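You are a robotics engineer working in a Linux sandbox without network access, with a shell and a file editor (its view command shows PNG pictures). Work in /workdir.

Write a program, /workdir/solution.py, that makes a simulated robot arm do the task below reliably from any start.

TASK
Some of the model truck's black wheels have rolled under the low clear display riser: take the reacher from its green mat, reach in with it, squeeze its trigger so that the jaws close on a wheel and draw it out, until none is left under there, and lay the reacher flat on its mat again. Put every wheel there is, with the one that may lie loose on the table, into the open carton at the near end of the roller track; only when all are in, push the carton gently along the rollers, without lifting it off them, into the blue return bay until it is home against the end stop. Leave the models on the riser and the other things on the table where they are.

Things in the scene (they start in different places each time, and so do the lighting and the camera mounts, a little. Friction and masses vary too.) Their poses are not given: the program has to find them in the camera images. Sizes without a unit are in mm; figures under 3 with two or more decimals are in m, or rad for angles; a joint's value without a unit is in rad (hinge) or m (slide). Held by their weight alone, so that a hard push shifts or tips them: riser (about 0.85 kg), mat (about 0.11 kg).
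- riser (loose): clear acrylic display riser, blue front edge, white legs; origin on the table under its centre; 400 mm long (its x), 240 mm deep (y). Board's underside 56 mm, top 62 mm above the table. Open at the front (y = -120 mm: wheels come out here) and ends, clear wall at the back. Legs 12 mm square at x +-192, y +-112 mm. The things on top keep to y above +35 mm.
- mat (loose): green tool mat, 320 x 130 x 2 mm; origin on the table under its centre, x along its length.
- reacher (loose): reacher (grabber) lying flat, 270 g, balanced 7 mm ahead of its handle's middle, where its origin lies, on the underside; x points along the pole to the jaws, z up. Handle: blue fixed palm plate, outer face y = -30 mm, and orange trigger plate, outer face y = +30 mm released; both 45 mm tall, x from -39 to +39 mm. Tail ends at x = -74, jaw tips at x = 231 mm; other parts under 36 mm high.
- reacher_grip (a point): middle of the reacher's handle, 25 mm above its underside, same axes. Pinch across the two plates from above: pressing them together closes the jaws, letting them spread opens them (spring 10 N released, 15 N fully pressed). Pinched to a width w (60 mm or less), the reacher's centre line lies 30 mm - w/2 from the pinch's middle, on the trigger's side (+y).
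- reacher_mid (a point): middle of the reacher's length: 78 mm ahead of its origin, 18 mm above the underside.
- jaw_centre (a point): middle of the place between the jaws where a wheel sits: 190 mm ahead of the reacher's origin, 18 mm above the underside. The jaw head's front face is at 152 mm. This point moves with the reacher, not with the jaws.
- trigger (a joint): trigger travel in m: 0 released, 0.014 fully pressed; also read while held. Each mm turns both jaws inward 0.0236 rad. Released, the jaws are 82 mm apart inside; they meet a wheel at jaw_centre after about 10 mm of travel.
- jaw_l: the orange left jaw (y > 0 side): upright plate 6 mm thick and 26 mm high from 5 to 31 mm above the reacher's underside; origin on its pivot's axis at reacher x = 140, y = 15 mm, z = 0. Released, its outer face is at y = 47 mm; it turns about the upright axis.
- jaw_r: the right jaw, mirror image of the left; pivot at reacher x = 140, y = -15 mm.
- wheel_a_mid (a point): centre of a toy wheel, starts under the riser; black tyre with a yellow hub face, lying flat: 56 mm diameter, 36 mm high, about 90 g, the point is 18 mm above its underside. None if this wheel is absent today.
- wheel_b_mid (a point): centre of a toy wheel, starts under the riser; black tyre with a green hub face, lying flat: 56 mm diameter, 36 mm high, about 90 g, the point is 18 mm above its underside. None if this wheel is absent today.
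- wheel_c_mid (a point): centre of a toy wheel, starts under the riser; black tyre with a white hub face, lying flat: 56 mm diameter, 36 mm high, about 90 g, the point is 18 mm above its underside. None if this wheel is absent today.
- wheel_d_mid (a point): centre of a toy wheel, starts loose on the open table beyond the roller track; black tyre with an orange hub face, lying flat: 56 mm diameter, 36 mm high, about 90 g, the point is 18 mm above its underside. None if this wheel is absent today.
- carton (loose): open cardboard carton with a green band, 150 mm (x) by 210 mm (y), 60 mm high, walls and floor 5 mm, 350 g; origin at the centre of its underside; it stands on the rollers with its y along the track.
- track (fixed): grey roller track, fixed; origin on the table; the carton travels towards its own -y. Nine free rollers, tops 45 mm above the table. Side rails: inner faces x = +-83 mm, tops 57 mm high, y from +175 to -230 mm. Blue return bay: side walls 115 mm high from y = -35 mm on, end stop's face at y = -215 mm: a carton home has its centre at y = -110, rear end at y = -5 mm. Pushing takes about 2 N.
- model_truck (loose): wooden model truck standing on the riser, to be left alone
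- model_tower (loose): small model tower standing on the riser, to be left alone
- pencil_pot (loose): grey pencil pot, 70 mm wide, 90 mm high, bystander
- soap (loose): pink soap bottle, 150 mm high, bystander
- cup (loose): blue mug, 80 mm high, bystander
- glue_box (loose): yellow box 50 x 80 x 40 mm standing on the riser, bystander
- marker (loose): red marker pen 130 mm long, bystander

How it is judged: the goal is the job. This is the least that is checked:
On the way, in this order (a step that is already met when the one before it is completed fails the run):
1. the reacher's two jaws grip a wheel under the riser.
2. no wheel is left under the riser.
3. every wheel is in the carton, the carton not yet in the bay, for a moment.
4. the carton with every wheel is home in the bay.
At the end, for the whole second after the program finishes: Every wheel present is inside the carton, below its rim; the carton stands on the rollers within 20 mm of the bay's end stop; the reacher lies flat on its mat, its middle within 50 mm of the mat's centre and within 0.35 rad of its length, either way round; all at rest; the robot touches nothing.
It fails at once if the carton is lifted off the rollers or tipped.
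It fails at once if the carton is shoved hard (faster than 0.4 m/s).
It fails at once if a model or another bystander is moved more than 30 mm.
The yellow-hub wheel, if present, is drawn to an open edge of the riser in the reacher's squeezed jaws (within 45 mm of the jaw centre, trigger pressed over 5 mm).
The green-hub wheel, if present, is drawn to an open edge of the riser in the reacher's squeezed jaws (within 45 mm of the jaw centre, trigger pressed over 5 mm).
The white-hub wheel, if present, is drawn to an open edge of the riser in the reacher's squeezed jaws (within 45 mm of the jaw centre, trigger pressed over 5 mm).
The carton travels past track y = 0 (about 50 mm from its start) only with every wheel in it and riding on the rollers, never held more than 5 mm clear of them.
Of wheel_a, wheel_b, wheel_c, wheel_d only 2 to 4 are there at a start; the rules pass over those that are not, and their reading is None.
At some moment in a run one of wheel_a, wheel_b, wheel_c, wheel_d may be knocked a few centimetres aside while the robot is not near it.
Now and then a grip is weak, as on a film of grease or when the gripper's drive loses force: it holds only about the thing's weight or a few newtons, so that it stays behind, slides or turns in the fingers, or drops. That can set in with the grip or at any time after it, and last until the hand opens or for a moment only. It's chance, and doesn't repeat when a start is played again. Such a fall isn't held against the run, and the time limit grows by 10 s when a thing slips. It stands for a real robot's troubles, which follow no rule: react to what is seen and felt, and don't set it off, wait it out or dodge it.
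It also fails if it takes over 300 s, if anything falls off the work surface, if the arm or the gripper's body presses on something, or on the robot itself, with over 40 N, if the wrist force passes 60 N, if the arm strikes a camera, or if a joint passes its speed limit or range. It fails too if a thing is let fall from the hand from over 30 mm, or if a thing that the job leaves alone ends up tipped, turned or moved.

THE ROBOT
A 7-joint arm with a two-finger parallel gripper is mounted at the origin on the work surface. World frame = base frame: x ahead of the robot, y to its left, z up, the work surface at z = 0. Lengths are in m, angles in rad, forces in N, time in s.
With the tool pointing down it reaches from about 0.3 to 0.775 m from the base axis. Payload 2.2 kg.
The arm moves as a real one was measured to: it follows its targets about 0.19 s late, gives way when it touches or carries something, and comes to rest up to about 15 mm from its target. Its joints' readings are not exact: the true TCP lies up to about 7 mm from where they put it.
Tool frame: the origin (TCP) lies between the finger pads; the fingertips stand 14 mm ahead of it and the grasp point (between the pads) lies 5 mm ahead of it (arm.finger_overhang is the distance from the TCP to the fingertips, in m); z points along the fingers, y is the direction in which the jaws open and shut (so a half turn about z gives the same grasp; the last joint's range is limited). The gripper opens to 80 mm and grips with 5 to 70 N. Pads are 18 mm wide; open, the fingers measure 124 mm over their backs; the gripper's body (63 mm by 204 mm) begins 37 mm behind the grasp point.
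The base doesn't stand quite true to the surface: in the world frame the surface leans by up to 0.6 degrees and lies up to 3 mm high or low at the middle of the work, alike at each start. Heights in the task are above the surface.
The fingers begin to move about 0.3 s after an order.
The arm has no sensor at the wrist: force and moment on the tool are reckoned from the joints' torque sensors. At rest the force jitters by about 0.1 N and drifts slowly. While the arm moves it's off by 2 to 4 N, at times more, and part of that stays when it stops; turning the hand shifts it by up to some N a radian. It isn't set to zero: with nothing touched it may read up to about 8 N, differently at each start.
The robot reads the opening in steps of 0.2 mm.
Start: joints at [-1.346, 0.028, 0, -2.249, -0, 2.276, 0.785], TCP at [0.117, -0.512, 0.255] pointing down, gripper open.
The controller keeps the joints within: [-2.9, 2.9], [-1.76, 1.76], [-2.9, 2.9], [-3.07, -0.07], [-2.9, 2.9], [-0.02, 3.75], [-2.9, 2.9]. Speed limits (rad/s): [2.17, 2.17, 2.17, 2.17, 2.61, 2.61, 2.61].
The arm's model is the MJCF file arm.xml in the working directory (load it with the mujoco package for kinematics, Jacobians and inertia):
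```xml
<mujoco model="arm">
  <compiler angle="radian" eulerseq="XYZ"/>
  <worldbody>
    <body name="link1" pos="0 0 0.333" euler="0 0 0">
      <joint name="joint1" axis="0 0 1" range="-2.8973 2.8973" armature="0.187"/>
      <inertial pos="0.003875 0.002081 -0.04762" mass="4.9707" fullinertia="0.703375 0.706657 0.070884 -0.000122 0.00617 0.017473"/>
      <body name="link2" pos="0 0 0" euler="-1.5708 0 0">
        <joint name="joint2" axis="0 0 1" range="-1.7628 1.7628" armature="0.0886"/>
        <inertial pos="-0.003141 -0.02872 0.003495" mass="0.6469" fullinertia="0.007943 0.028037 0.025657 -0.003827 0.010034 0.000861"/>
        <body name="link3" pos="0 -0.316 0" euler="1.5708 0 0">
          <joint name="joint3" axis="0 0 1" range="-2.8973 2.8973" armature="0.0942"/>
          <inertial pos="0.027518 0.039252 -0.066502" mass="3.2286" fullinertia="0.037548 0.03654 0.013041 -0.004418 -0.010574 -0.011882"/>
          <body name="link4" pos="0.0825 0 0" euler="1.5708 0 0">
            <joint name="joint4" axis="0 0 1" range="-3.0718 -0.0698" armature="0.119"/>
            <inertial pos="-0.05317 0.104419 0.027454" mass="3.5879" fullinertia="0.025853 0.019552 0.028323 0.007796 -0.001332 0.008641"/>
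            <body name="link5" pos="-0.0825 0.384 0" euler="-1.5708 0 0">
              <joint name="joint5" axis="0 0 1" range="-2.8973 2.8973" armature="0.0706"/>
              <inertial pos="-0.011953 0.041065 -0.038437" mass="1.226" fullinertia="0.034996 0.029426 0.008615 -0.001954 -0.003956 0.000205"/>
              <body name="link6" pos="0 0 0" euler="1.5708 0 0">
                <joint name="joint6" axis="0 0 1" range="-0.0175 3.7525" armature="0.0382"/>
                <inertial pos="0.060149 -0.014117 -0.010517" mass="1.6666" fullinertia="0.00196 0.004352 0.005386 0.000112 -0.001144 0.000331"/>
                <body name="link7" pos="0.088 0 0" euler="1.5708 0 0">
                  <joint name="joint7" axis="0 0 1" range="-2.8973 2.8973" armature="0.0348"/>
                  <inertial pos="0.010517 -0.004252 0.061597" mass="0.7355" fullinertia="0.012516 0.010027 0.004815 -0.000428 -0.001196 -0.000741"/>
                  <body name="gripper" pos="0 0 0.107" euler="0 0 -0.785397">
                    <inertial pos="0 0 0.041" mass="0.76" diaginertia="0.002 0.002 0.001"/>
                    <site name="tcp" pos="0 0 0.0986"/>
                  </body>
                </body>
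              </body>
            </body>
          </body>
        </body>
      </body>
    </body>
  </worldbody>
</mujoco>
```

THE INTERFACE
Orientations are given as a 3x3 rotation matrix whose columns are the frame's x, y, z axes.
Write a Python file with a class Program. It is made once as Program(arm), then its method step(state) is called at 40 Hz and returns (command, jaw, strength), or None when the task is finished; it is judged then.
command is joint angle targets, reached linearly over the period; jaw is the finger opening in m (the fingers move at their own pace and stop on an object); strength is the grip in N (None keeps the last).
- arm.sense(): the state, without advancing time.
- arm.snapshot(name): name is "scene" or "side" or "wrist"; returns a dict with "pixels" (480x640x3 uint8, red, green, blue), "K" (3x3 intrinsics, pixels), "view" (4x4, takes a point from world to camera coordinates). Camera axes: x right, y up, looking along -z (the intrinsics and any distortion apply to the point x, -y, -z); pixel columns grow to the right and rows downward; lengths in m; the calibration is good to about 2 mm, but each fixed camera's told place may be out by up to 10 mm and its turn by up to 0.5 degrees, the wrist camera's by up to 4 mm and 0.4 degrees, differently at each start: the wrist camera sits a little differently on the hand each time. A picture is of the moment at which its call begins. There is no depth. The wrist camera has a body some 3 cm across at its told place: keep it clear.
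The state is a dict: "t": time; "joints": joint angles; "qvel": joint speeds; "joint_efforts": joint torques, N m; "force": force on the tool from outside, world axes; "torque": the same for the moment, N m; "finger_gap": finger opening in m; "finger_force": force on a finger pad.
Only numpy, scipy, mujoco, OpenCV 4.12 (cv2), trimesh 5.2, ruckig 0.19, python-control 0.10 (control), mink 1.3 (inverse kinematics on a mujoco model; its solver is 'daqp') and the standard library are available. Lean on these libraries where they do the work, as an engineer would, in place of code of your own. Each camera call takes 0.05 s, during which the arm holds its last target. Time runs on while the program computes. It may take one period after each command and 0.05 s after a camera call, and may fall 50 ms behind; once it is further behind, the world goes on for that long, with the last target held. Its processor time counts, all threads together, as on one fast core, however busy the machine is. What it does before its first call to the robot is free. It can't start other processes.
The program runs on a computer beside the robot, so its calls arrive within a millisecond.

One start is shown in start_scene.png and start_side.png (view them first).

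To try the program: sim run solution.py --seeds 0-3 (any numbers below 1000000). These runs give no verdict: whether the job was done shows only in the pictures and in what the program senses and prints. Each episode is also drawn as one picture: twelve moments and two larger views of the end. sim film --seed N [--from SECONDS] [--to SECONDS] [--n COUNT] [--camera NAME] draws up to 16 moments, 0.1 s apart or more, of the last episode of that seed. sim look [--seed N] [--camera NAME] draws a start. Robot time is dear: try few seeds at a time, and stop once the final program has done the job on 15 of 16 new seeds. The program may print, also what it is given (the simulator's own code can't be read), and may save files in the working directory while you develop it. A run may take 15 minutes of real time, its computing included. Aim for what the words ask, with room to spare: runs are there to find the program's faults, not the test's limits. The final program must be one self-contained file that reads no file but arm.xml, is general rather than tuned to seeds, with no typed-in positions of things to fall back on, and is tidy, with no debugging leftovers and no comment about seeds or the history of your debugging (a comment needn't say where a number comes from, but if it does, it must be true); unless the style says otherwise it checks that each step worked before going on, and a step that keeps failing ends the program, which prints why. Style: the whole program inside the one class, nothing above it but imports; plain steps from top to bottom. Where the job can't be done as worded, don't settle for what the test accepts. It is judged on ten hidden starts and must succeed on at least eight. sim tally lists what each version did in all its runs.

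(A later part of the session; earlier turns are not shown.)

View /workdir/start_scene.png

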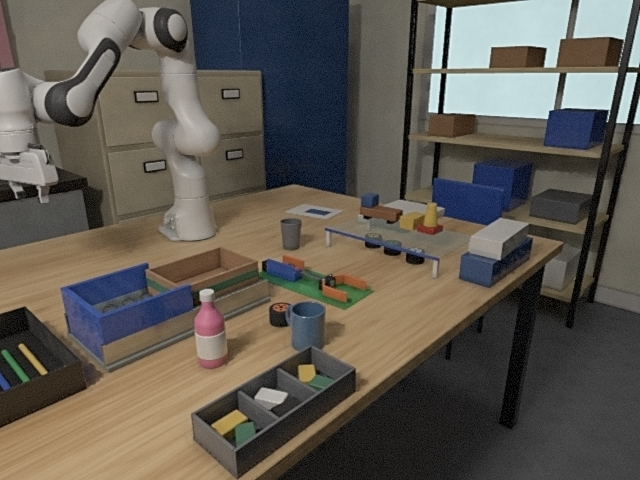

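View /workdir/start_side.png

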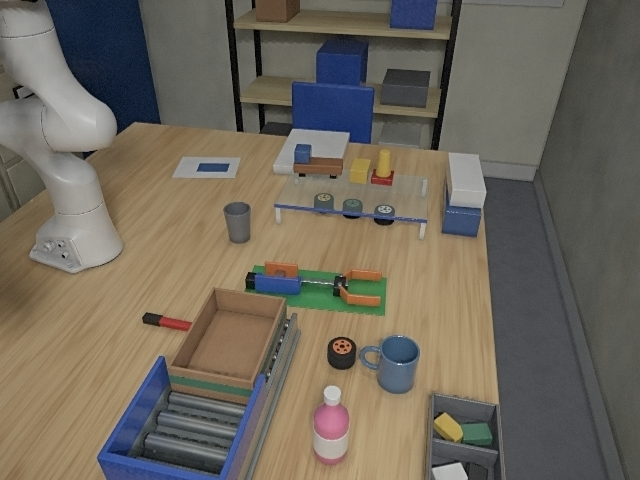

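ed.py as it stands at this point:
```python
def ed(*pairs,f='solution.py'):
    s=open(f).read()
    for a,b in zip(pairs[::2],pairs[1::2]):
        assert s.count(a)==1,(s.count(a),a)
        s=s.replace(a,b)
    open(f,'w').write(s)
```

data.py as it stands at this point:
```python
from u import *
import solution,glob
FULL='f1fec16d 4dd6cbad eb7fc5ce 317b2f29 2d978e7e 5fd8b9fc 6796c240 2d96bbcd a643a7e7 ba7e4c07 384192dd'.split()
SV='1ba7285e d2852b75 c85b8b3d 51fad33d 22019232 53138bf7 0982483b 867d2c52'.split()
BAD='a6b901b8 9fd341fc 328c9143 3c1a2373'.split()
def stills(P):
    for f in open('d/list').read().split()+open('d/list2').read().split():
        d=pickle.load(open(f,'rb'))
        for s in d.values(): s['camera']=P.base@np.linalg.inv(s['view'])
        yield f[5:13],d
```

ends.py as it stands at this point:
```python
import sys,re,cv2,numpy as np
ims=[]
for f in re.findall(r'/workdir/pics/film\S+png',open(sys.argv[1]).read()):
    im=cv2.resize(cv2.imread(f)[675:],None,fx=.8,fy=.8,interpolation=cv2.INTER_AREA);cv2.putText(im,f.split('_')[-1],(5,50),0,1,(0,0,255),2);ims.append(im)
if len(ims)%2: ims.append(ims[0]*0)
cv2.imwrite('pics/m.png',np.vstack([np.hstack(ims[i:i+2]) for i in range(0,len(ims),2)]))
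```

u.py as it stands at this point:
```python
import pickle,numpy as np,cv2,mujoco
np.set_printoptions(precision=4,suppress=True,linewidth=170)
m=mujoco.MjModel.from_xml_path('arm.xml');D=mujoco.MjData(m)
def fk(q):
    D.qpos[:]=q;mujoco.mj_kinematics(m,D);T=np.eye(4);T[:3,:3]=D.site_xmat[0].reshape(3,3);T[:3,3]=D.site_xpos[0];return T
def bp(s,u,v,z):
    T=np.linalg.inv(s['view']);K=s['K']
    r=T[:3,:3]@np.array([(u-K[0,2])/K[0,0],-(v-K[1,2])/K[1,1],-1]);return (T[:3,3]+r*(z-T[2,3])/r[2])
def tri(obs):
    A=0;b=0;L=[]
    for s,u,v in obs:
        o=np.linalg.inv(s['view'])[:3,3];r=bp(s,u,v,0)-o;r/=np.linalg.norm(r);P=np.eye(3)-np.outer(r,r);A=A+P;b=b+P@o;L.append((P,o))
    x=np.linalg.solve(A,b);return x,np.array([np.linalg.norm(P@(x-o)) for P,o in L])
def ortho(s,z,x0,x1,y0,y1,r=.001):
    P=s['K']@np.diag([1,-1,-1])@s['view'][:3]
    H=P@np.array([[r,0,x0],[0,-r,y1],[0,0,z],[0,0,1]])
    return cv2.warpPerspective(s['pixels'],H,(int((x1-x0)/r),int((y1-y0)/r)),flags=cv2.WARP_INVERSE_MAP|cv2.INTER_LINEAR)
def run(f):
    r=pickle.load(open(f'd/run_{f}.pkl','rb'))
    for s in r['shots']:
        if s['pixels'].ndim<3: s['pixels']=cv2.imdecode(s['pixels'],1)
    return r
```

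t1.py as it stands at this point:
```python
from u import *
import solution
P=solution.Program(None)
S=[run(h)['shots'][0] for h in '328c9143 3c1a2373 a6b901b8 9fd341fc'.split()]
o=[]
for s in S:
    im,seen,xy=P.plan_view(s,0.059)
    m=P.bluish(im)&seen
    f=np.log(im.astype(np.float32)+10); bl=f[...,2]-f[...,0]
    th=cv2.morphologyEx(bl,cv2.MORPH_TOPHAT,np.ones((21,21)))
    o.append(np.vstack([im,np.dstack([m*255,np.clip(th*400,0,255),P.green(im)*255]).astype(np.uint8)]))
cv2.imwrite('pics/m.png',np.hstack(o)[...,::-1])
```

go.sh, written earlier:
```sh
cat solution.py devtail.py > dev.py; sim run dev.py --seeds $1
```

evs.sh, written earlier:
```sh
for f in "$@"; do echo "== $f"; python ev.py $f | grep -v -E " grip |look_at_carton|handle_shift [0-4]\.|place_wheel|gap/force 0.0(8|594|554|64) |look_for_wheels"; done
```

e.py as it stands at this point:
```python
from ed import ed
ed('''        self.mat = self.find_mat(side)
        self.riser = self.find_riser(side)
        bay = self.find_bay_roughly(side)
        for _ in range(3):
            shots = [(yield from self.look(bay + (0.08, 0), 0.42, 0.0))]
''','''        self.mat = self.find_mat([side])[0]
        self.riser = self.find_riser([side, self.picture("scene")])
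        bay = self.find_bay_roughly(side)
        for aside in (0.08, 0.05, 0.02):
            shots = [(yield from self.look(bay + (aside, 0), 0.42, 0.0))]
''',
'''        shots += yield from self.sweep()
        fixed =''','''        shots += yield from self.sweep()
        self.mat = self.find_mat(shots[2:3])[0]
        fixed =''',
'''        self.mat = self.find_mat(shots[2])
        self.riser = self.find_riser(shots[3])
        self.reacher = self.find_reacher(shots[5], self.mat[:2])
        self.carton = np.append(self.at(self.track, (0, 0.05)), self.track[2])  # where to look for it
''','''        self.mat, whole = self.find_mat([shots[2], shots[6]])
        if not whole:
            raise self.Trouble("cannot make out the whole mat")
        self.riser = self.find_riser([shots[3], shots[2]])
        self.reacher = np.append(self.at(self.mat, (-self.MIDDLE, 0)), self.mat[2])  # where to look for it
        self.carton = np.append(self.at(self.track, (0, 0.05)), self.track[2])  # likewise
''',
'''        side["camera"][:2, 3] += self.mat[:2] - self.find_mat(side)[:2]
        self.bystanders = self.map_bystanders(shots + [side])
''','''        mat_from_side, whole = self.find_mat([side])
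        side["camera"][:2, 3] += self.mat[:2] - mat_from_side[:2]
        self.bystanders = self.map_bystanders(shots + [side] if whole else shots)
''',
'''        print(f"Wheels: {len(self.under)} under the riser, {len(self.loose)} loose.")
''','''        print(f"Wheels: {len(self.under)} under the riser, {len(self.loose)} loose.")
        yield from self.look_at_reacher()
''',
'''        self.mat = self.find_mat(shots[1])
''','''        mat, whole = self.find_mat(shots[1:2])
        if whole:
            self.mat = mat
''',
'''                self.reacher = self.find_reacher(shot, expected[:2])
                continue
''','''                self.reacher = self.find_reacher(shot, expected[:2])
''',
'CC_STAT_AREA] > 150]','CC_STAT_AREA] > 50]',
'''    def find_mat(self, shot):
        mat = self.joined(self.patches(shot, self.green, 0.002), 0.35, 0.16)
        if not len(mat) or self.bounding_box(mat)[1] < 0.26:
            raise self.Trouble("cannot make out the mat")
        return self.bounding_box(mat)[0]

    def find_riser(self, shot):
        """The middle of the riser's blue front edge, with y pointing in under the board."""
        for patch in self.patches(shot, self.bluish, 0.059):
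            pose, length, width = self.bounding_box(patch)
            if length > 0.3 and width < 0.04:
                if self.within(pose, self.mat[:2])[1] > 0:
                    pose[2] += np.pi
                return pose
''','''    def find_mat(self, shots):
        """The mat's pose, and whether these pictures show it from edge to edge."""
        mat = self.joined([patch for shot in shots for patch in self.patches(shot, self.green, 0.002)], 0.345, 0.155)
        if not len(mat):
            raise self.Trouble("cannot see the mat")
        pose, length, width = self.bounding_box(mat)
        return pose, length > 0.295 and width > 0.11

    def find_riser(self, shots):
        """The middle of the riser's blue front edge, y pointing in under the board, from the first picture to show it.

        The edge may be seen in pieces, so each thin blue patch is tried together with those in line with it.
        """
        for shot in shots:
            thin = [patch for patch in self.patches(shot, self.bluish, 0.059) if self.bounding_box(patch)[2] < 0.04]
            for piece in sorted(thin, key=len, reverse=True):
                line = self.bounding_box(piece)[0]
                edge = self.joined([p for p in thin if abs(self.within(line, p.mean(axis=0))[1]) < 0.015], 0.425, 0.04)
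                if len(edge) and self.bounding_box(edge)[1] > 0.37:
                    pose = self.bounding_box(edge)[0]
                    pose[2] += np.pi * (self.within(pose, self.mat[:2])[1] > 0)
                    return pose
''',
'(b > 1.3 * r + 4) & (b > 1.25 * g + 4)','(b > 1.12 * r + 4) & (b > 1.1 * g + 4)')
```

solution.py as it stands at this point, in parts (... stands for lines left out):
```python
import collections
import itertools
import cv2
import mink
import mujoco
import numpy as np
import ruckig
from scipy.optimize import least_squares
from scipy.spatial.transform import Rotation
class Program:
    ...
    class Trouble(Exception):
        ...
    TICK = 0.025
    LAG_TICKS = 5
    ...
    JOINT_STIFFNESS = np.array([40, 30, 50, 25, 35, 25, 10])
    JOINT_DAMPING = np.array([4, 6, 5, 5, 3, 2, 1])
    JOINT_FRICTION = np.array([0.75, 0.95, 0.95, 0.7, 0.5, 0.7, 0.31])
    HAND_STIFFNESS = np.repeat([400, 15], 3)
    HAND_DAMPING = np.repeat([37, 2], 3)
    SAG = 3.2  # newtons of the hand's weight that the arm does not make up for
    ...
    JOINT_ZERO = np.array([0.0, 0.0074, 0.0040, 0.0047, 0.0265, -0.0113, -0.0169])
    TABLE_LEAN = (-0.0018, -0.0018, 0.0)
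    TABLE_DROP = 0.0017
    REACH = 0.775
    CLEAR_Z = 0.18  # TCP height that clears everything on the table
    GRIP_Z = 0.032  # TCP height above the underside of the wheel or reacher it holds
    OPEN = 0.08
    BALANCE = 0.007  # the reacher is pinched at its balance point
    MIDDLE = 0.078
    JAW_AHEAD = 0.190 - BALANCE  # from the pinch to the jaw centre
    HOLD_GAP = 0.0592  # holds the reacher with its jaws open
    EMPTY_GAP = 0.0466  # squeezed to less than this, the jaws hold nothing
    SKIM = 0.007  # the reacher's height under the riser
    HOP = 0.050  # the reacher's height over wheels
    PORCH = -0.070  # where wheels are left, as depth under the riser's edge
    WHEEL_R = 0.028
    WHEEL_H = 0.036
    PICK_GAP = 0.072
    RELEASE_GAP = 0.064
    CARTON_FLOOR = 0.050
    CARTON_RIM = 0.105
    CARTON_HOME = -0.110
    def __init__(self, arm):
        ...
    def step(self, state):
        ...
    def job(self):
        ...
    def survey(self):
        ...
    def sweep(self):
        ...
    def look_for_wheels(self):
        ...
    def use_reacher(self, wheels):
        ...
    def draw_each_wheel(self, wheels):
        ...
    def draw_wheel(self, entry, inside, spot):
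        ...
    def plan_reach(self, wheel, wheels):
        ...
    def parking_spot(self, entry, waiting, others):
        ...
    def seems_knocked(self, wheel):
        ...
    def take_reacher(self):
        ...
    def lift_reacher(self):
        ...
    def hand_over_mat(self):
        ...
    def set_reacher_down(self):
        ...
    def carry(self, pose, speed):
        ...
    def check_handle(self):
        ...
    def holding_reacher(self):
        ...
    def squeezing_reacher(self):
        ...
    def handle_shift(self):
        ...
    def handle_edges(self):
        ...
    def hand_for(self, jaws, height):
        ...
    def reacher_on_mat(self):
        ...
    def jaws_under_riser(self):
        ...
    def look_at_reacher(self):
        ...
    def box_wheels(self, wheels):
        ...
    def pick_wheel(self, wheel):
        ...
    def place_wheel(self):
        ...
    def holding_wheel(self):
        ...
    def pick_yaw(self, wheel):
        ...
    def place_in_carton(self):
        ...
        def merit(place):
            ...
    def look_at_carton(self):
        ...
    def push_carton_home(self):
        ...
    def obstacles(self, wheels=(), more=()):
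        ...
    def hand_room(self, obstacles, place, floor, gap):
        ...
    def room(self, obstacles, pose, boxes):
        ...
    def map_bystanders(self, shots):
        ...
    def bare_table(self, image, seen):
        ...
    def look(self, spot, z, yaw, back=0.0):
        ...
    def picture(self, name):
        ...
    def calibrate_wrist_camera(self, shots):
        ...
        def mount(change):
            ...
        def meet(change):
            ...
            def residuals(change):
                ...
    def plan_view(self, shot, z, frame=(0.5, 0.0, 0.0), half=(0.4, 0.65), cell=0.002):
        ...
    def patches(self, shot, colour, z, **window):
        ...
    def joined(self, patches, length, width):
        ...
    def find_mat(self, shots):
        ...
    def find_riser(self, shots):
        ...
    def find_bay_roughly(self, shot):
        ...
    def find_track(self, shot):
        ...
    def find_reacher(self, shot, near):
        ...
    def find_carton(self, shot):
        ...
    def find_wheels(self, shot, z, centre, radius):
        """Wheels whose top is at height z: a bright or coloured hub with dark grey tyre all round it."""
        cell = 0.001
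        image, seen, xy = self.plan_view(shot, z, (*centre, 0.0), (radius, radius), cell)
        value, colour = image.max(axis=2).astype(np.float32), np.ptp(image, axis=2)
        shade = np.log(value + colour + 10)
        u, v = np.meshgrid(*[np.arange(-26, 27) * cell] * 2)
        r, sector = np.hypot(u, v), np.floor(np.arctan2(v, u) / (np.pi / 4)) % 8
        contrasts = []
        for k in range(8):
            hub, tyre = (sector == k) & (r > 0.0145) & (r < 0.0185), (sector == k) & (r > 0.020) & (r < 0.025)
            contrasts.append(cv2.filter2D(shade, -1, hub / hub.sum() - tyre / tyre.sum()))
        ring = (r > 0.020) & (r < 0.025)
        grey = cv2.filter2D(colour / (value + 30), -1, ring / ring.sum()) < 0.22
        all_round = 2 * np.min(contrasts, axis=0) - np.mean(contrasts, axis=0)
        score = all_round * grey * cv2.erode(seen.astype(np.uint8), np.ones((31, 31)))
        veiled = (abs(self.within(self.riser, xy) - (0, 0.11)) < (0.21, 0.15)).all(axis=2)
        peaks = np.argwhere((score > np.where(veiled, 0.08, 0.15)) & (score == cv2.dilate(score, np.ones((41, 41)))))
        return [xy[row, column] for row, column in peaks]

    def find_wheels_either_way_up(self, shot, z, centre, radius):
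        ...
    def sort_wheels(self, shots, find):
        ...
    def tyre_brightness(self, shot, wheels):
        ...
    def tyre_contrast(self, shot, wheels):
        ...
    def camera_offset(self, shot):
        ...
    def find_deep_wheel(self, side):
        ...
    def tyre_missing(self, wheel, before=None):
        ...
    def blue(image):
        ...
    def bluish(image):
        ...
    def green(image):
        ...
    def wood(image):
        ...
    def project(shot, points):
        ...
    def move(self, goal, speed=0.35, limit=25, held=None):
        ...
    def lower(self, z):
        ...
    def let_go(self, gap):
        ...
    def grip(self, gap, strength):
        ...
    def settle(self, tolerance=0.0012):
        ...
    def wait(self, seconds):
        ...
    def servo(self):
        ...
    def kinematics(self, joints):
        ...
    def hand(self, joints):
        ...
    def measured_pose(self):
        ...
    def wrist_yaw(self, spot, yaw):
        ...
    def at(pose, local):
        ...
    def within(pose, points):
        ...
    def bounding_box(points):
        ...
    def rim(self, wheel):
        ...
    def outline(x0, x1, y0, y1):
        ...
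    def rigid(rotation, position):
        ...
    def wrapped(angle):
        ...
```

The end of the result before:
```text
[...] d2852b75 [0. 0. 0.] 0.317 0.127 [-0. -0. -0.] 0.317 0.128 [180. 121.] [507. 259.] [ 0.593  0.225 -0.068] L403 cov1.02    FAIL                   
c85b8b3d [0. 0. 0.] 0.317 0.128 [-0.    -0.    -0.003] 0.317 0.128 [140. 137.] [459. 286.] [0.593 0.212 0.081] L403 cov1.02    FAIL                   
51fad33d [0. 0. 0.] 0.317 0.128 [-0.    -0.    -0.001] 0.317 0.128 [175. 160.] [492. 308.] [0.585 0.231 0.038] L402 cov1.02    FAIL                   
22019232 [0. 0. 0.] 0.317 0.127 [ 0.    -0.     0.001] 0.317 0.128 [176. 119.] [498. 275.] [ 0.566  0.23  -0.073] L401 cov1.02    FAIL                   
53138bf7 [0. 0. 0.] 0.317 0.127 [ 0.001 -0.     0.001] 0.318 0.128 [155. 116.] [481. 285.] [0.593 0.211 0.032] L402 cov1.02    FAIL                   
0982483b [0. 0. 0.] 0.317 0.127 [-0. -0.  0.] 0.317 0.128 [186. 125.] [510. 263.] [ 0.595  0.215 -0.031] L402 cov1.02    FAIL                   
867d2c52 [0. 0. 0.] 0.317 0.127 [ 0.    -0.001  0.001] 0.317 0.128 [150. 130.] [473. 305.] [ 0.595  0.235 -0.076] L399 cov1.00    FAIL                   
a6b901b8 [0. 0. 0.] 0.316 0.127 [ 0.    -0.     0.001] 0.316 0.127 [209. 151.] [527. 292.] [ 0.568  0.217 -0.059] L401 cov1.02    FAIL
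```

```bash
cd /workdir; cat > e.py <<'E'
from ed import ed
ed('self.find_riser([side, self.picture("scene")])','self.find_riser(side)',
'self.find_riser([shots[3], shots[2]])','self.find_riser(shots[3])',
'''    def find_riser(self, shots):
        """The middle of the riser's blue front edge, y pointing in under the board, from the first picture to show it.
''','''    def find_riser(self, shot):
        """The middle of the riser's blue front edge, with y pointing in under the board.
''',
'''        for shot in shots:
            thin = [patch for patch in self.patches(shot, self.bluish, 0.059) if self.bounding_box(patch)[2] < 0.04]
            for piece in sorted(thin, key=len, reverse=True):
                line = self.bounding_box(piece)[0]
                edge = self.joined([p for p in thin if abs(self.within(line, p.mean(axis=0))[1]) < 0.015], 0.425, 0.04)
                if len(edge) and self.bounding_box(edge)[1] > 0.37:
                    pose = self.bounding_box(edge)[0]
                    pose[2] += np.pi * (self.within(pose, self.mat[:2])[1] > 0)
                    return pose
''','''        thin = [patch for patch in self.patches(shot, self.bluish, 0.059) if self.bounding_box(patch)[2] < 0.04]
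        for piece in sorted(thin, key=len, reverse=True):
            line = self.bounding_box(piece)[0]
            edge = self.joined([p for p in thin if abs(self.within(line, p.mean(axis=0))[1]) < 0.02], 0.425, 0.04)
            if len(edge) and self.bounding_box(edge)[1] > 0.3:
                pose = self.bounding_box(edge)[0]
                if self.within(pose, self.mat[:2])[1] > 0:
                    pose[2] += np.pi
                return pose
''')
E
python e.py; cat > t4.py <<'E'
from data import *
P=solution.Program(None)
def scores(shot,z,centre,radius):
    cell=.001
    image, seen, xy = P.plan_view(shot, z, (*centre, 0.0), (radius, radius), cell)
    value, colour = image.max(axis=2).astype(np.float32), np.ptp(image, axis=2)
    shade = np.log(value + colour + 10)
    u, v = np.meshgrid(*[np.arange(-26, 27) * cell] * 2)
    r, sector = np.hypot(u, v), np.floor(np.arctan2(v, u) / (np.pi / 4)) % 8
    contrasts = []
    for k in range(8):
        hub, tyre = (sector == k) & (r > 0.0145) & (r < 0.0185), (sector == k) & (r > 0.020) & (r < 0.025)
        contrasts.append(cv2.filter2D(shade, -1, hub / hub.sum() - tyre / tyre.sum()))
    ring = (r > 0.020) & (r < 0.025)
    grey = cv2.filter2D(colour / (value + 30), -1, ring / ring.sum())
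    score = (2 * np.min(contrasts, axis=0) - np.mean(contrasts, axis=0))* cv2.erode(seen.astype(np.uint8), np.ones((31, 31)))
    pk=np.argwhere((score>.04)&(score == cv2.dilate(score, np.ones((41, 41)))))
    return [(P.within(P.riser,xy[a,b]),score[a,b],grey[a,b]) for a,b in pk]
for h in FULL+SV+BAD[:1]:
    r=run(h);vars(P).update(r['v']);w=[s for s in r['shots'] if s['name']=='wrist']
    print(h)
    for i in (1,2,3):
        print('  ',i,' '.join('(%4.0f %4.0f s%.2f g%.2f)'%(*p*1e3,s,g) for p,s,g in scores(w[i],.036,w[i]['camera'][:2,3],.3)))
E
python t4.py
```

```text
f1fec16d
   1 
   2 
   3 ( -94   72 s0.20 g0.05) (   2   87 s0.50 g0.04)
4dd6cbad
   1 (  26 -464 s0.72 g0.16)
   2 (-100 -224 s0.06 g0.19)
   3 (  -8   87 s0.31 g0.03) (  82   89 s0.39 g0.03) ( -86  119 s0.20 g0.04)
eb7fc5ce
   1 (  56 -462 s1.13 g0.04)
   2 
   3 (  82   91 s0.50 g0.04)
317b2f29
   1 (  69 -452 s1.28 g0.04)
   2 
   3 (   1   76 s0.61 g0.04) (  87   95 s0.42 g0.04) ( -86  103 s0.25 g0.05)
2d978e7e
   1 
   2 
   3 (  -6   93 s0.21 g0.04) (  80   94 s0.43 g0.03)
5fd8b9fc
   1 (  48 -417 s1.08 g0.05)
   2 
   3 ( -80  117 s0.56 g0.04)
6796c240
   1 ( 296 -541 s0.06 g0.13) (  86 -440 s1.25 g0.05)
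   2 
   3 (  95   69 s0.16 g0.04) ( -86  116 s0.52 g0.04)
2d96bbcd
   1 (  17 -426 s1.24 g0.04)
   2 
   3 (  -8   86 s0.62 g0.05) ( -88   96 s0.42 g0.05) (  95  102 s0.24 g0.05)
a643a7e7
   1 (  38 -435 s1.17 g0.06)
   2 
   3 (  -5   83 s0.38 g0.05)
ba7e4c07
   1 (  85 -394 s0.86 g0.13)
   2 
   3 (   6   72 s0.21 g0.02) ( -79   81 s0.39 g0.03)
384192dd
   1 ( 104 -399 s1.18 g0.05)
   2 
   3 ( -81   98 s0.63 g0.04) (  87  113 s0.52 g0.04)
1ba7285e
   1 
   2 (-109 -221 s0.06 g0.20)
   3 ( -80   86 s0.47 g0.03) (   7   95 s0.38 g0.03) (  93   98 s0.21 g0.05)
d2852b75
   1 
   2 
   3 (  86   77 s0.35 g0.05) ( -88  102 s0.23 g0.05)
c85b8b3d
   1 (  39 -447 s1.10 g0.06)
   2 
   3 (  81   85 s0.39 g0.05) ( -85  118 s0.12 g0.06)
51fad33d
   1 (  59 -415 s1.00 g0.06)
   2 
   3 (  92  105 s0.25 g0.04) ( -93  114 s0.46 g0.04)
22019232
   1 ( 129 -418 s1.11 g0.05)
   2 
   3 (  89   94 s0.27 g0.05) (  -0   89 s0.58 g0.05) ( -93  108 s0.47 g0.05)
53138bf7
   1 (  57 -392 s1.23 g0.06)
   2 
   3 (  90   81 s0.64 g0.05)
0982483b
   1 (  59 -393 s1.03 g0.04)
   2 
   3 (  94   67 s0.35 g0.05) (   4   99 s0.21 g0.05)
867d2c52
   1 (  91 -455 s1.12 g0.05)
   2 
   3 ( -94   85 s0.46 g0.05)
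a6b901b8
   1 ( 110 -405 s0.76 g0.16)
   2 
   3 (  90  113 s0.32 g0.03)
```

```bash
cd /workdir; python - <<'E'
from ed import ed
ed('ring / ring.sum()) < 0.22','ring / ring.sum()) < 0.27','np.where(veiled, 0.08, 0.15)','np.where(veiled, 0.065, 0.15)')
E
bash go.sh 25,29,103,106 > out; cat out; python ends.py out
```

View /workdir/pics/m.png

```text
seed 25: ran (111.18 s, 4.61 s of it while the program computed)
  peaks (forces smoothed over 0.04 s; joint_speed as a share of its limit): {'wrist_N': 10.95, 'joint_speed': 0.69}
  printed:
    Wheels: 2 under the riser, 0 loose.
    Done at 109 s: 2 wheels in the carton, carton home.
    d/run_328c9143.pkl
seed 29: ran (139.25 s, 5.55 s of it while the program computed)
  peaks (forces smoothed over 0.04 s; joint_speed as a share of its limit): {'wrist_N': 9.44, 'joint_speed': 0.67}
  printed:
    Wheels: 1 under the riser, 1 loose.
    35 s, drawing the wheels out: the wheel has moved since it was seen
    83 s, boxing the wheels: the grip gave way
    Done at 138 s: 2 wheels in the carton, carton home.
    d/run_3c1a2373.pkl
seed 103: ran (96.59 s, 4.32 s of it while the program computed)
  peaks (forces smoothed over 0.04 s; joint_speed as a share of its limit): {'wrist_N': 8.43, 'joint_speed': 0.69}
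  printed:
    Wheels: 1 under the riser, 1 loose.
    Done at 95 s: 2 wheels in the carton, carton home.
    d/run_a6b901b8.pkl
seed 106: ran (157.17 s, 6.35 s of it while the program computed)
  peaks (forces smoothed over 0.04 s; joint_speed as a share of its limit): {'wrist_N': 9.44, 'joint_speed': 0.74}
  printed:
    Wheels: 2 under the riser, 1 loose.
    57 s, drawing the wheels out: the wheel has moved since it was seen
    Done at 155 s: 3 wheels in the carton, carton home.
    d/run_9fd341fc.pkl
seed 25 drawn, picture: /workdir/pics/film_77_25.png
seed 29 drawn, picture: /workdir/pics/film_77_29.png
seed 103 drawn, picture: /workdir/pics/film_77_103.png
seed 106 drawn, picture: /workdir/pics/film_77_106.png
4 run
```

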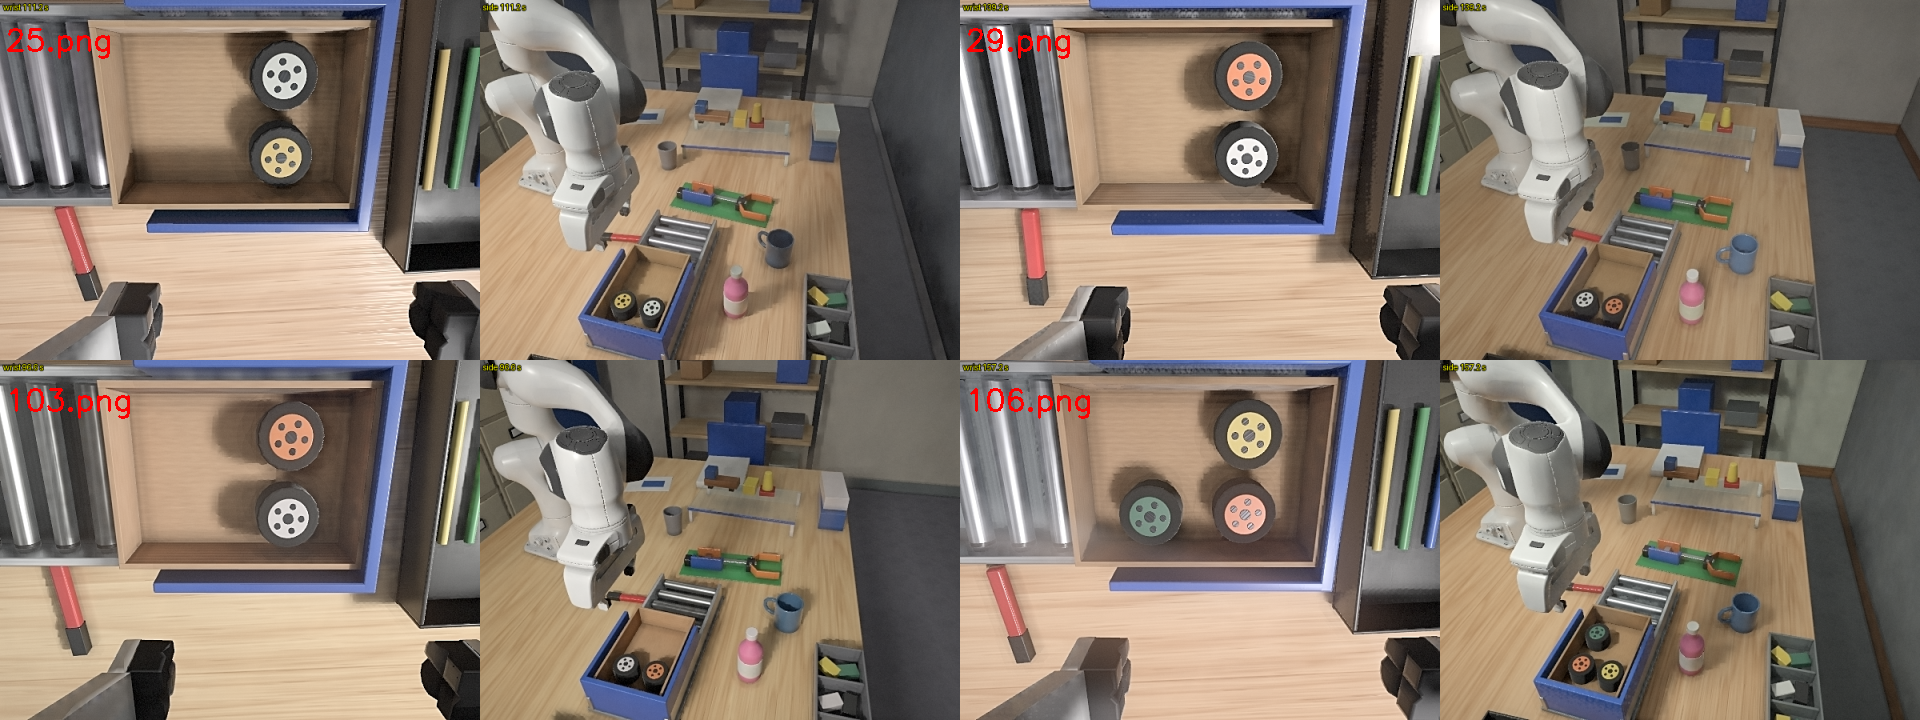

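```bash
cd /workdir; cat inj.py; tail -5 injB.py; grep -n FAULTS injB.py
```

```text

Dev=Program
class Program(Dev):
    def note(s,*a):
        super().note(*a)
        if not hasattr(s,'todo'): s.todo=list(FAULTS); s.fault=None
        if s.todo and a[0].strip()==s.todo[0][0]:
            _,d,kind=s.todo.pop(0); s.fault=(s.state['t']+d,kind)
    def step(s,st):
        r=super().step(st)
        if r is not None and getattr(s,'fault',None) and st['t']>s.fault[0]:
            if s.fault[1]=='drop':
                if st['t']>s.fault[0]+.25: s.fault=None
                return r[0],.066,r[2]
            if s.jaw>.07: s.fault=None
            return r[0],r[1],5
        return r
                if st['t']>s.fault[0]+.25: s.fault=None
                return r[0],.066,r[2]
            if s.jaw>.07: s.fault=None
            return r[0],r[1],5
        return r
1043:FAULTS=[('draw_wheel',3.3,'limp'),('place_wheel',1.0,'drop')]
1049:        if not hasattr(s,'todo'): s.todo=list(FAULTS); s.fault=None
```

```bash
cd /workdir; (cat solution.py devtail.py; echo "FAULTS=[('draw_wheel',3.3,'limp'),('place_wheel',1.0,'drop')]"; cat inj.py) > injB.py; sim run injB.py --seeds 4 > out; cat out; bash evs.sh 2d978e7e | grep -v -E "handle_shift|grip|gap/" | tail -60; python ends.py out
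```

View /workdir/pics/m.png

```text
seed 4: ran (139.33 s, 6.13 s of it while the program computed)
  peaks (forces smoothed over 0.04 s; joint_speed as a share of its limit): {'wrist_N': 4.71, 'joint_speed': 0.73}
  printed:
    Wheels: 2 under the riser, 0 loose.
    33 s, drawing the wheels out: the grip gave way
    93 s, boxing the wheels: the wheel fell on the way to the carton
    129 s, boxing the wheels: the wheel is not to be seen in the carton
    Giving up at 138 s: only 1 of 2 wheels are in the carton, and the rest cannot be found
    d/run_2d978e7e.pkl
seed 4 drawn, picture: /workdir/pics/film_78_4.png
1 run
== 2d978e7e
   0.0 survey
  17.8    find_reacher [ 0.5248 -0.0344  0.    ]
  17.8    mat [ 0.5964 -0.0295 -0.0125] riser [0.61   0.2299 0.0299] track [ 0.4755 -0.3193 -0.0294] under [-0.0063  0.0925] [0.0808 0.0938] loose
  17.8 take_reacher
  18.4    find_reacher [ 0.525 -0.034  0.   ]
  22.9    plan [0.0808 0.0938] 0.0 0.0121
  22.9    plan [-0.0063  0.0925] 0.0 0.0121
  26.5    tyre under 0.0238
  26.5 draw_wheel [0.6928 0.1624 1.6007] [0.6879 0.3261 1.6007] [0.712  0.1629 1.6007]
  29.9 set_reacher_down
  33.5    find_reacher [0.6942 0.1125 1.603 ]
  38.0    mat [ 0.5966 -0.0289 -0.0144] riser [0.61   0.2299 0.0299] track [ 0.4755 -0.3193 -0.0294] under [-0.0059  0.0933] [0.0767 0.0788] loose
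  38.0 take_reacher
  40.1    find_reacher [0.6942 0.1125 1.603 ]
  47.5    plan [0.0797 0.0788] 0.0 0.0106
  47.5    plan [-0.0089  0.0933] 0.0 0.0107
  49.2 draw_wheel [0.6918 0.1623 1.6007] [0.6873 0.3111 1.6007] [0.712  0.1629 1.6007]
  56.8    plan [-0.0059  0.0933] 0.0 0.0269
  58.1    tyre parked 0.0667
  59.4 draw_wheel [0.6062 0.1598 1.6007] [0.6013 0.323  1.6007] [0.6121 0.1599 1.6007]
  69.4 set_reacher_down
  74.8    find_reacher [ 0.5194 -0.0279 -0.0164]
  79.9    mat [ 0.5963 -0.0289 -0.0116] riser [0.61   0.2299 0.0299] track [ 0.4755 -0.3193 -0.0294] under loose [0.6068 0.1541] [0.7058 0.1571]
  83.0    carton [0.    0.037] 0.0 boxed []
  83.0 pick_wheel [0.6068 0.1541]
  83.0    yaw,room [-1.5513  0.0191]
  85.3    yaw,room [-1.5513  0.0191]
  89.8    slot [-0.034 -0.042] -0.0294
  98.2    mat [ 0.5964 -0.0288 -0.0122] riser [0.61   0.2299 0.0299] track [ 0.4755 -0.3193 -0.0294] under loose [0.7058 0.1572] [ 0.4882 -0.1335]
 102.0    carton [0.    0.036] 0.0 boxed []
 102.0 pick_wheel [0.7058 0.1572]
 102.0    yaw,room [-1.3808  0.0256]
 104.3    yaw,room [-1.3322  0.0208]
 108.8    slot [-0.034 -0.042] -0.0294
 115.6    carton [0.    0.036] 0.0 boxed [[-0.0338 -0.042 ]]
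 115.6 pick_wheel [ 0.4882 -0.1335]
 115.6    yaw,room [ 1.5331e+00 -1.3000e-03]
 117.8    yaw,room [1.5363e+00 8.0000e-04]
 122.3    slot [ 0.034 -0.042] -0.0294
 128.9    carton [0.    0.036] 0.0 boxed [[-0.0338 -0.042 ]]
 134.1    mat [ 0.5964 -0.0291 -0.0137] riser [0.61   0.2299 0.0299] track [ 0.4755 -0.3193 -0.0294] under loose
 137.7    carton [0.    0.036] 0.0 boxed [[-0.0338 -0.042 ]]
```

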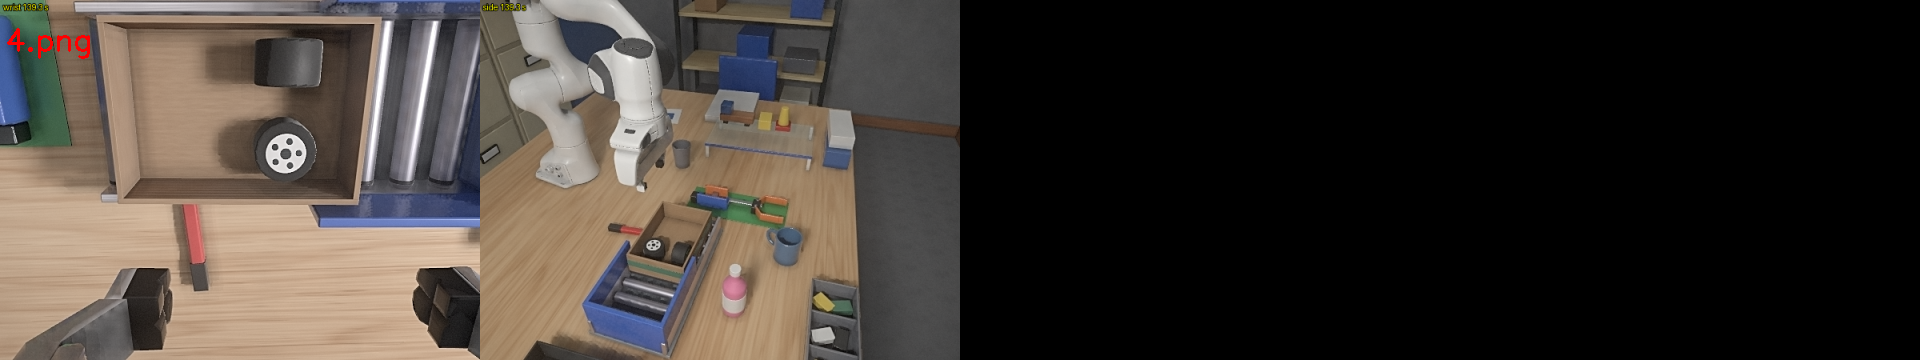

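```bash
cd /workdir; cat > t1.py <<'E'
from u import *
r=run('2d978e7e')['shots'];w=[s for s in r if s['name']=='wrist' and s['t']>93]
print([round(s['t'],1) for s in w])
w=[w[i] for i in (0,1,5,6,7,8)]
ims=[s['pixels'] for s in w]
cv2.imwrite('pics/m.png',np.vstack([np.hstack(ims[:3]),np.hstack(ims[3:6])])[...,::-1])
E
python t1.py; cp d/run_2d978e7e.pkl d/run_rim.pkl
```

View /workdir/pics/m.png

```text
[95.2, 96.7, 98.2, 102.0, 104.3, 115.6, 117.8, 128.9, 131.2, 132.7, 134.1, 137.7]
```

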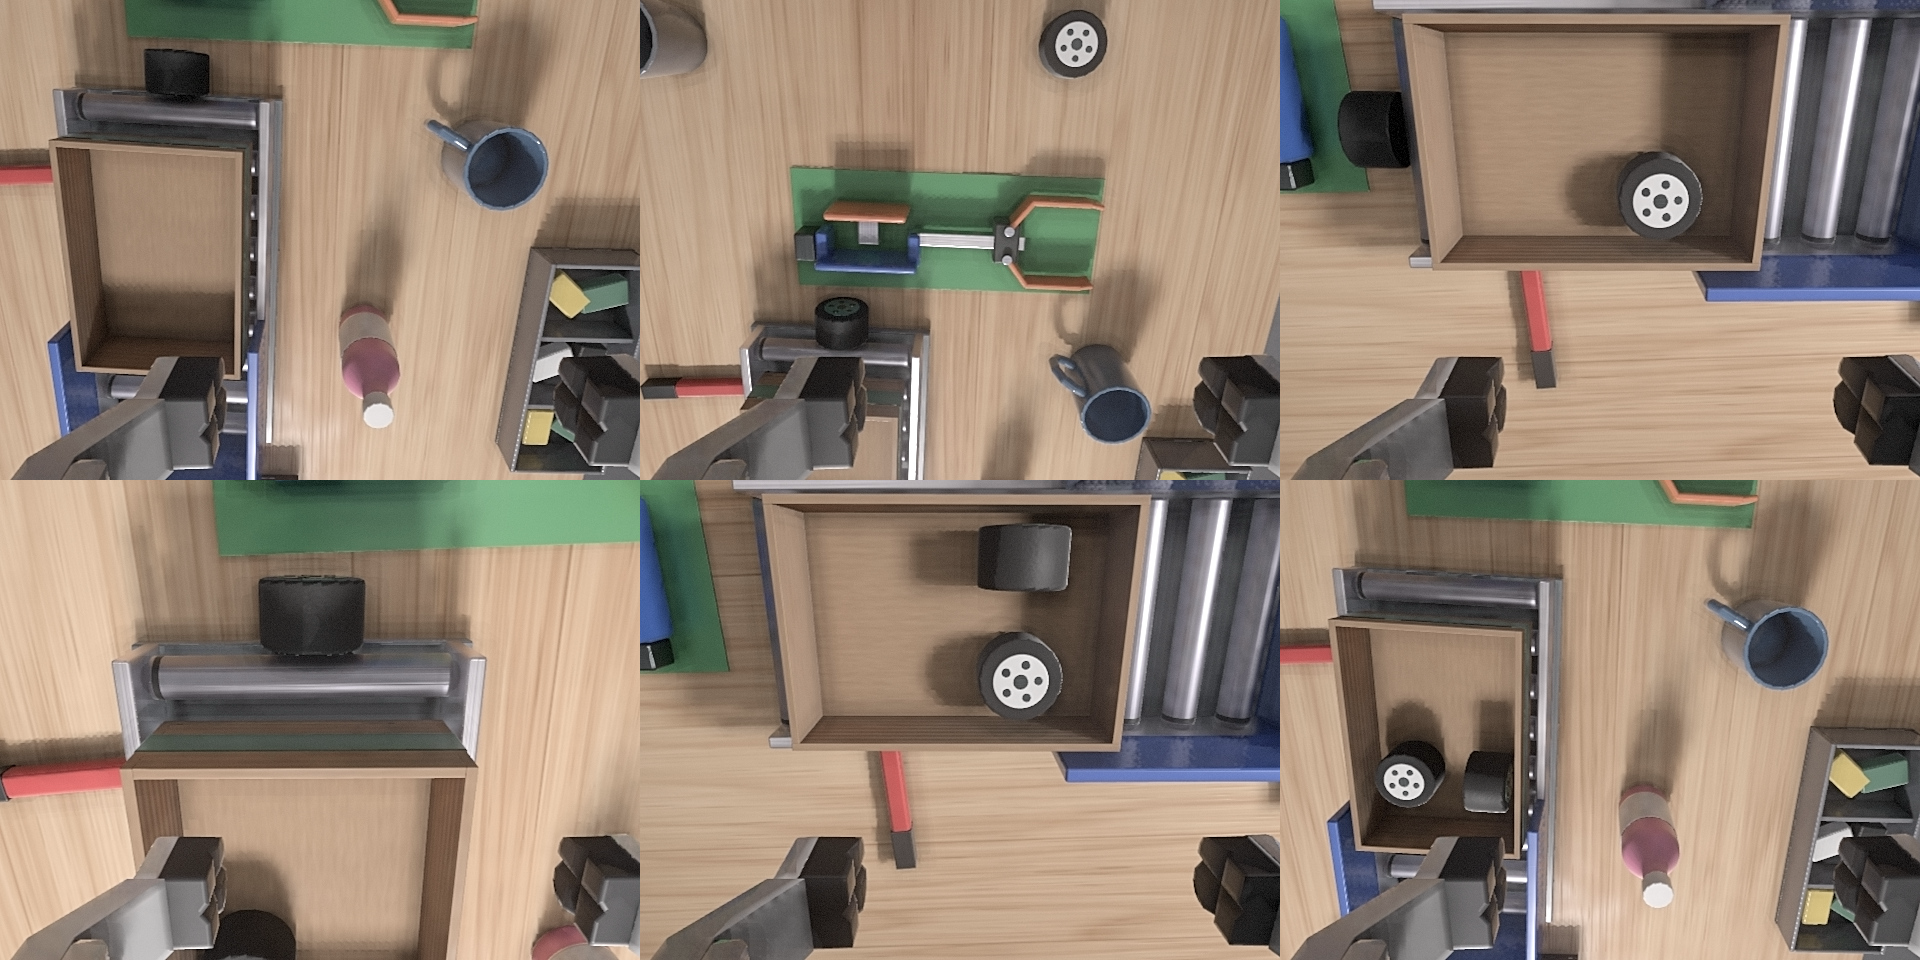

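```bash
cd /workdir; cat > t5.py <<'E'
from data import *
P=solution.Program(None)
def blobs(shot,z,centre,radius,th):
    hub_up = P.find_wheels(shot, z, centre, radius)
    image, seen, xy = P.plan_view(shot, z, (*centre, 0.0), (radius, radius), 0.001)
    value = image.max(axis=2)
    black = seen & (value < 0.62 * np.percentile(value[seen], 80)) & (np.ptp(image, axis=2) < 0.16 * (value + 30.0))
    black = cv2.morphologyEx(black.astype(np.uint8), cv2.MORPH_CLOSE, np.ones((3, 3)))
    inset = cv2.distanceTransform(black, cv2.DIST_L2, 5)
    count, labels = cv2.connectedComponents((inset > th).astype(np.uint8))
    discs = [(xy[labels == i].mean(axis=0),inset[labels == i].max(),(labels==i).sum()) for i in range(1, count) if inset[labels == i].max() < 33]
    taken = np.vstack([P.bystanders[P.bystanders[:, 2] > 0.09, :2], *hub_up])
    return [d for d in discs if np.linalg.norm(taken - d[0], axis=1).min(initial=1.0) > 0.03]
for h in ['rim']+FULL+BAD:
    r=run(h);vars(P).update(r['v'])
    if not hasattr(P,'bystanders') or 'bystanders' not in r['v']: continue
    for s in r['shots']:
        if s['name']!='wrist' or s.get('by')!='look' or s['t']<17: continue
        z=s['hand'][2,3];c=s['camera'][:2,3]
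        if abs(z-.30)<.01:
            cc=P.at(P.track,(0,.04)) if P.within(P.track,c)[1]>-.03 else P.carton[:2]
            b=[d for d in blobs(s,.086,cc,.15,15) if np.all(abs(P.within((*cc,P.track[2]),d[0]))<(.07,.1))];k='carton'
        elif z>.34:
            b=[d for d in blobs(s,.036,c,.3,15) if not (abs(P.within(P.track, d[0]) + (0, 0.0275)) < (0.105, 0.21)).all() and np.linalg.norm(d[0])<.865];k='sweep'
        elif abs(z-.2)<.005: b=blobs(s,.036,c,.11,15);k='pick'
        else: continue
        if b: print(h,k,round(s['t']),[(d[0].round(3),round(float(d[1]),1),int(d[2])) for d in b])
E
python t5.py
```

```text
rim sweep 97 [(array([ 0.489, -0.12 ]), 28.0, 730)]
rim pick 118 [(array([ 0.487, -0.13 ]), 25.2, 492)]
rim carton 129 [(array([ 0.517, -0.326]), 20.0, 196)]
rim carton 138 [(array([ 0.517, -0.326]), 20.0, 196)]
f1fec16d pick 151 [(array([ 0.461, -0.192]), 21.0, 43)]
4dd6cbad sweep 57 [(array([0.312, 0.125]), 19.0, 97), (array([0.32 , 0.135]), 15.2, 1), (array([0.33 , 0.146]), 20.2, 205)]
4dd6cbad sweep 79 [(array([0.329, 0.143]), 24.0, 666)]
4dd6cbad sweep 121 [(array([0.312, 0.124]), 18.8, 88), (array([0.346, 0.163]), 22.4, 510)]
4dd6cbad pick 138 [(array([0.615, 0.159]), 15.2, 1)]
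4dd6cbad sweep 168 [(array([0.322, 0.136]), 21.0, 380)]
eb7fc5ce sweep 35 [(array([0.313, 0.137]), 26.2, 316)]
eb7fc5ce sweep 65 [(array([0.313, 0.137]), 27.0, 329)]
eb7fc5ce sweep 87 [(array([0.312, 0.136]), 25.2, 290)]
317b2f29 sweep 39 [(array([0.315, 0.14 ]), 17.6, 75), (array([0.526, 0.378]), 21.4, 293)]
317b2f29 sweep 103 [(array([0.312, 0.139]), 19.0, 67)]
317b2f29 sweep 165 [(array([0.313, 0.143]), 23.0, 175)]
2d978e7e sweep 97 [(array([ 0.489, -0.12 ]), 28.0, 730)]
2d978e7e pick 118 [(array([ 0.487, -0.13 ]), 25.2, 492)]
2d978e7e carton 129 [(array([ 0.517, -0.326]), 20.0, 196)]
2d978e7e carton 138 [(array([ 0.517, -0.326]), 20.0, 196)]
6796c240 sweep 48 [(array([0.311, 0.142]), 25.0, 219)]
6796c240 sweep 70 [(array([0.311, 0.141]), 25.0, 241)]
6796c240 sweep 103 [(array([0.311, 0.141]), 24.2, 234)]
6796c240 sweep 137 [(array([0.312, 0.14 ]), 22.0, 187)]
9fd341fc sweep 37 [(array([ 0.541, -0.037]), 15.6, 2), (array([ 0.495, -0.031]), 16.0, 10)]
9fd341fc sweep 38 [(array([0.537, 0.312]), 16.8, 19)]
9fd341fc sweep 61 [(array([ 0.498, -0.025]), 16.0, 10)]
9fd341fc sweep 63 [(array([0.538, 0.311]), 15.6, 3)]
9fd341fc sweep 103 [(array([ 0.498, -0.024]), 16.0, 10)]
9fd341fc sweep 138 [(array([ 0.498, -0.024]), 16.0, 10)]
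```

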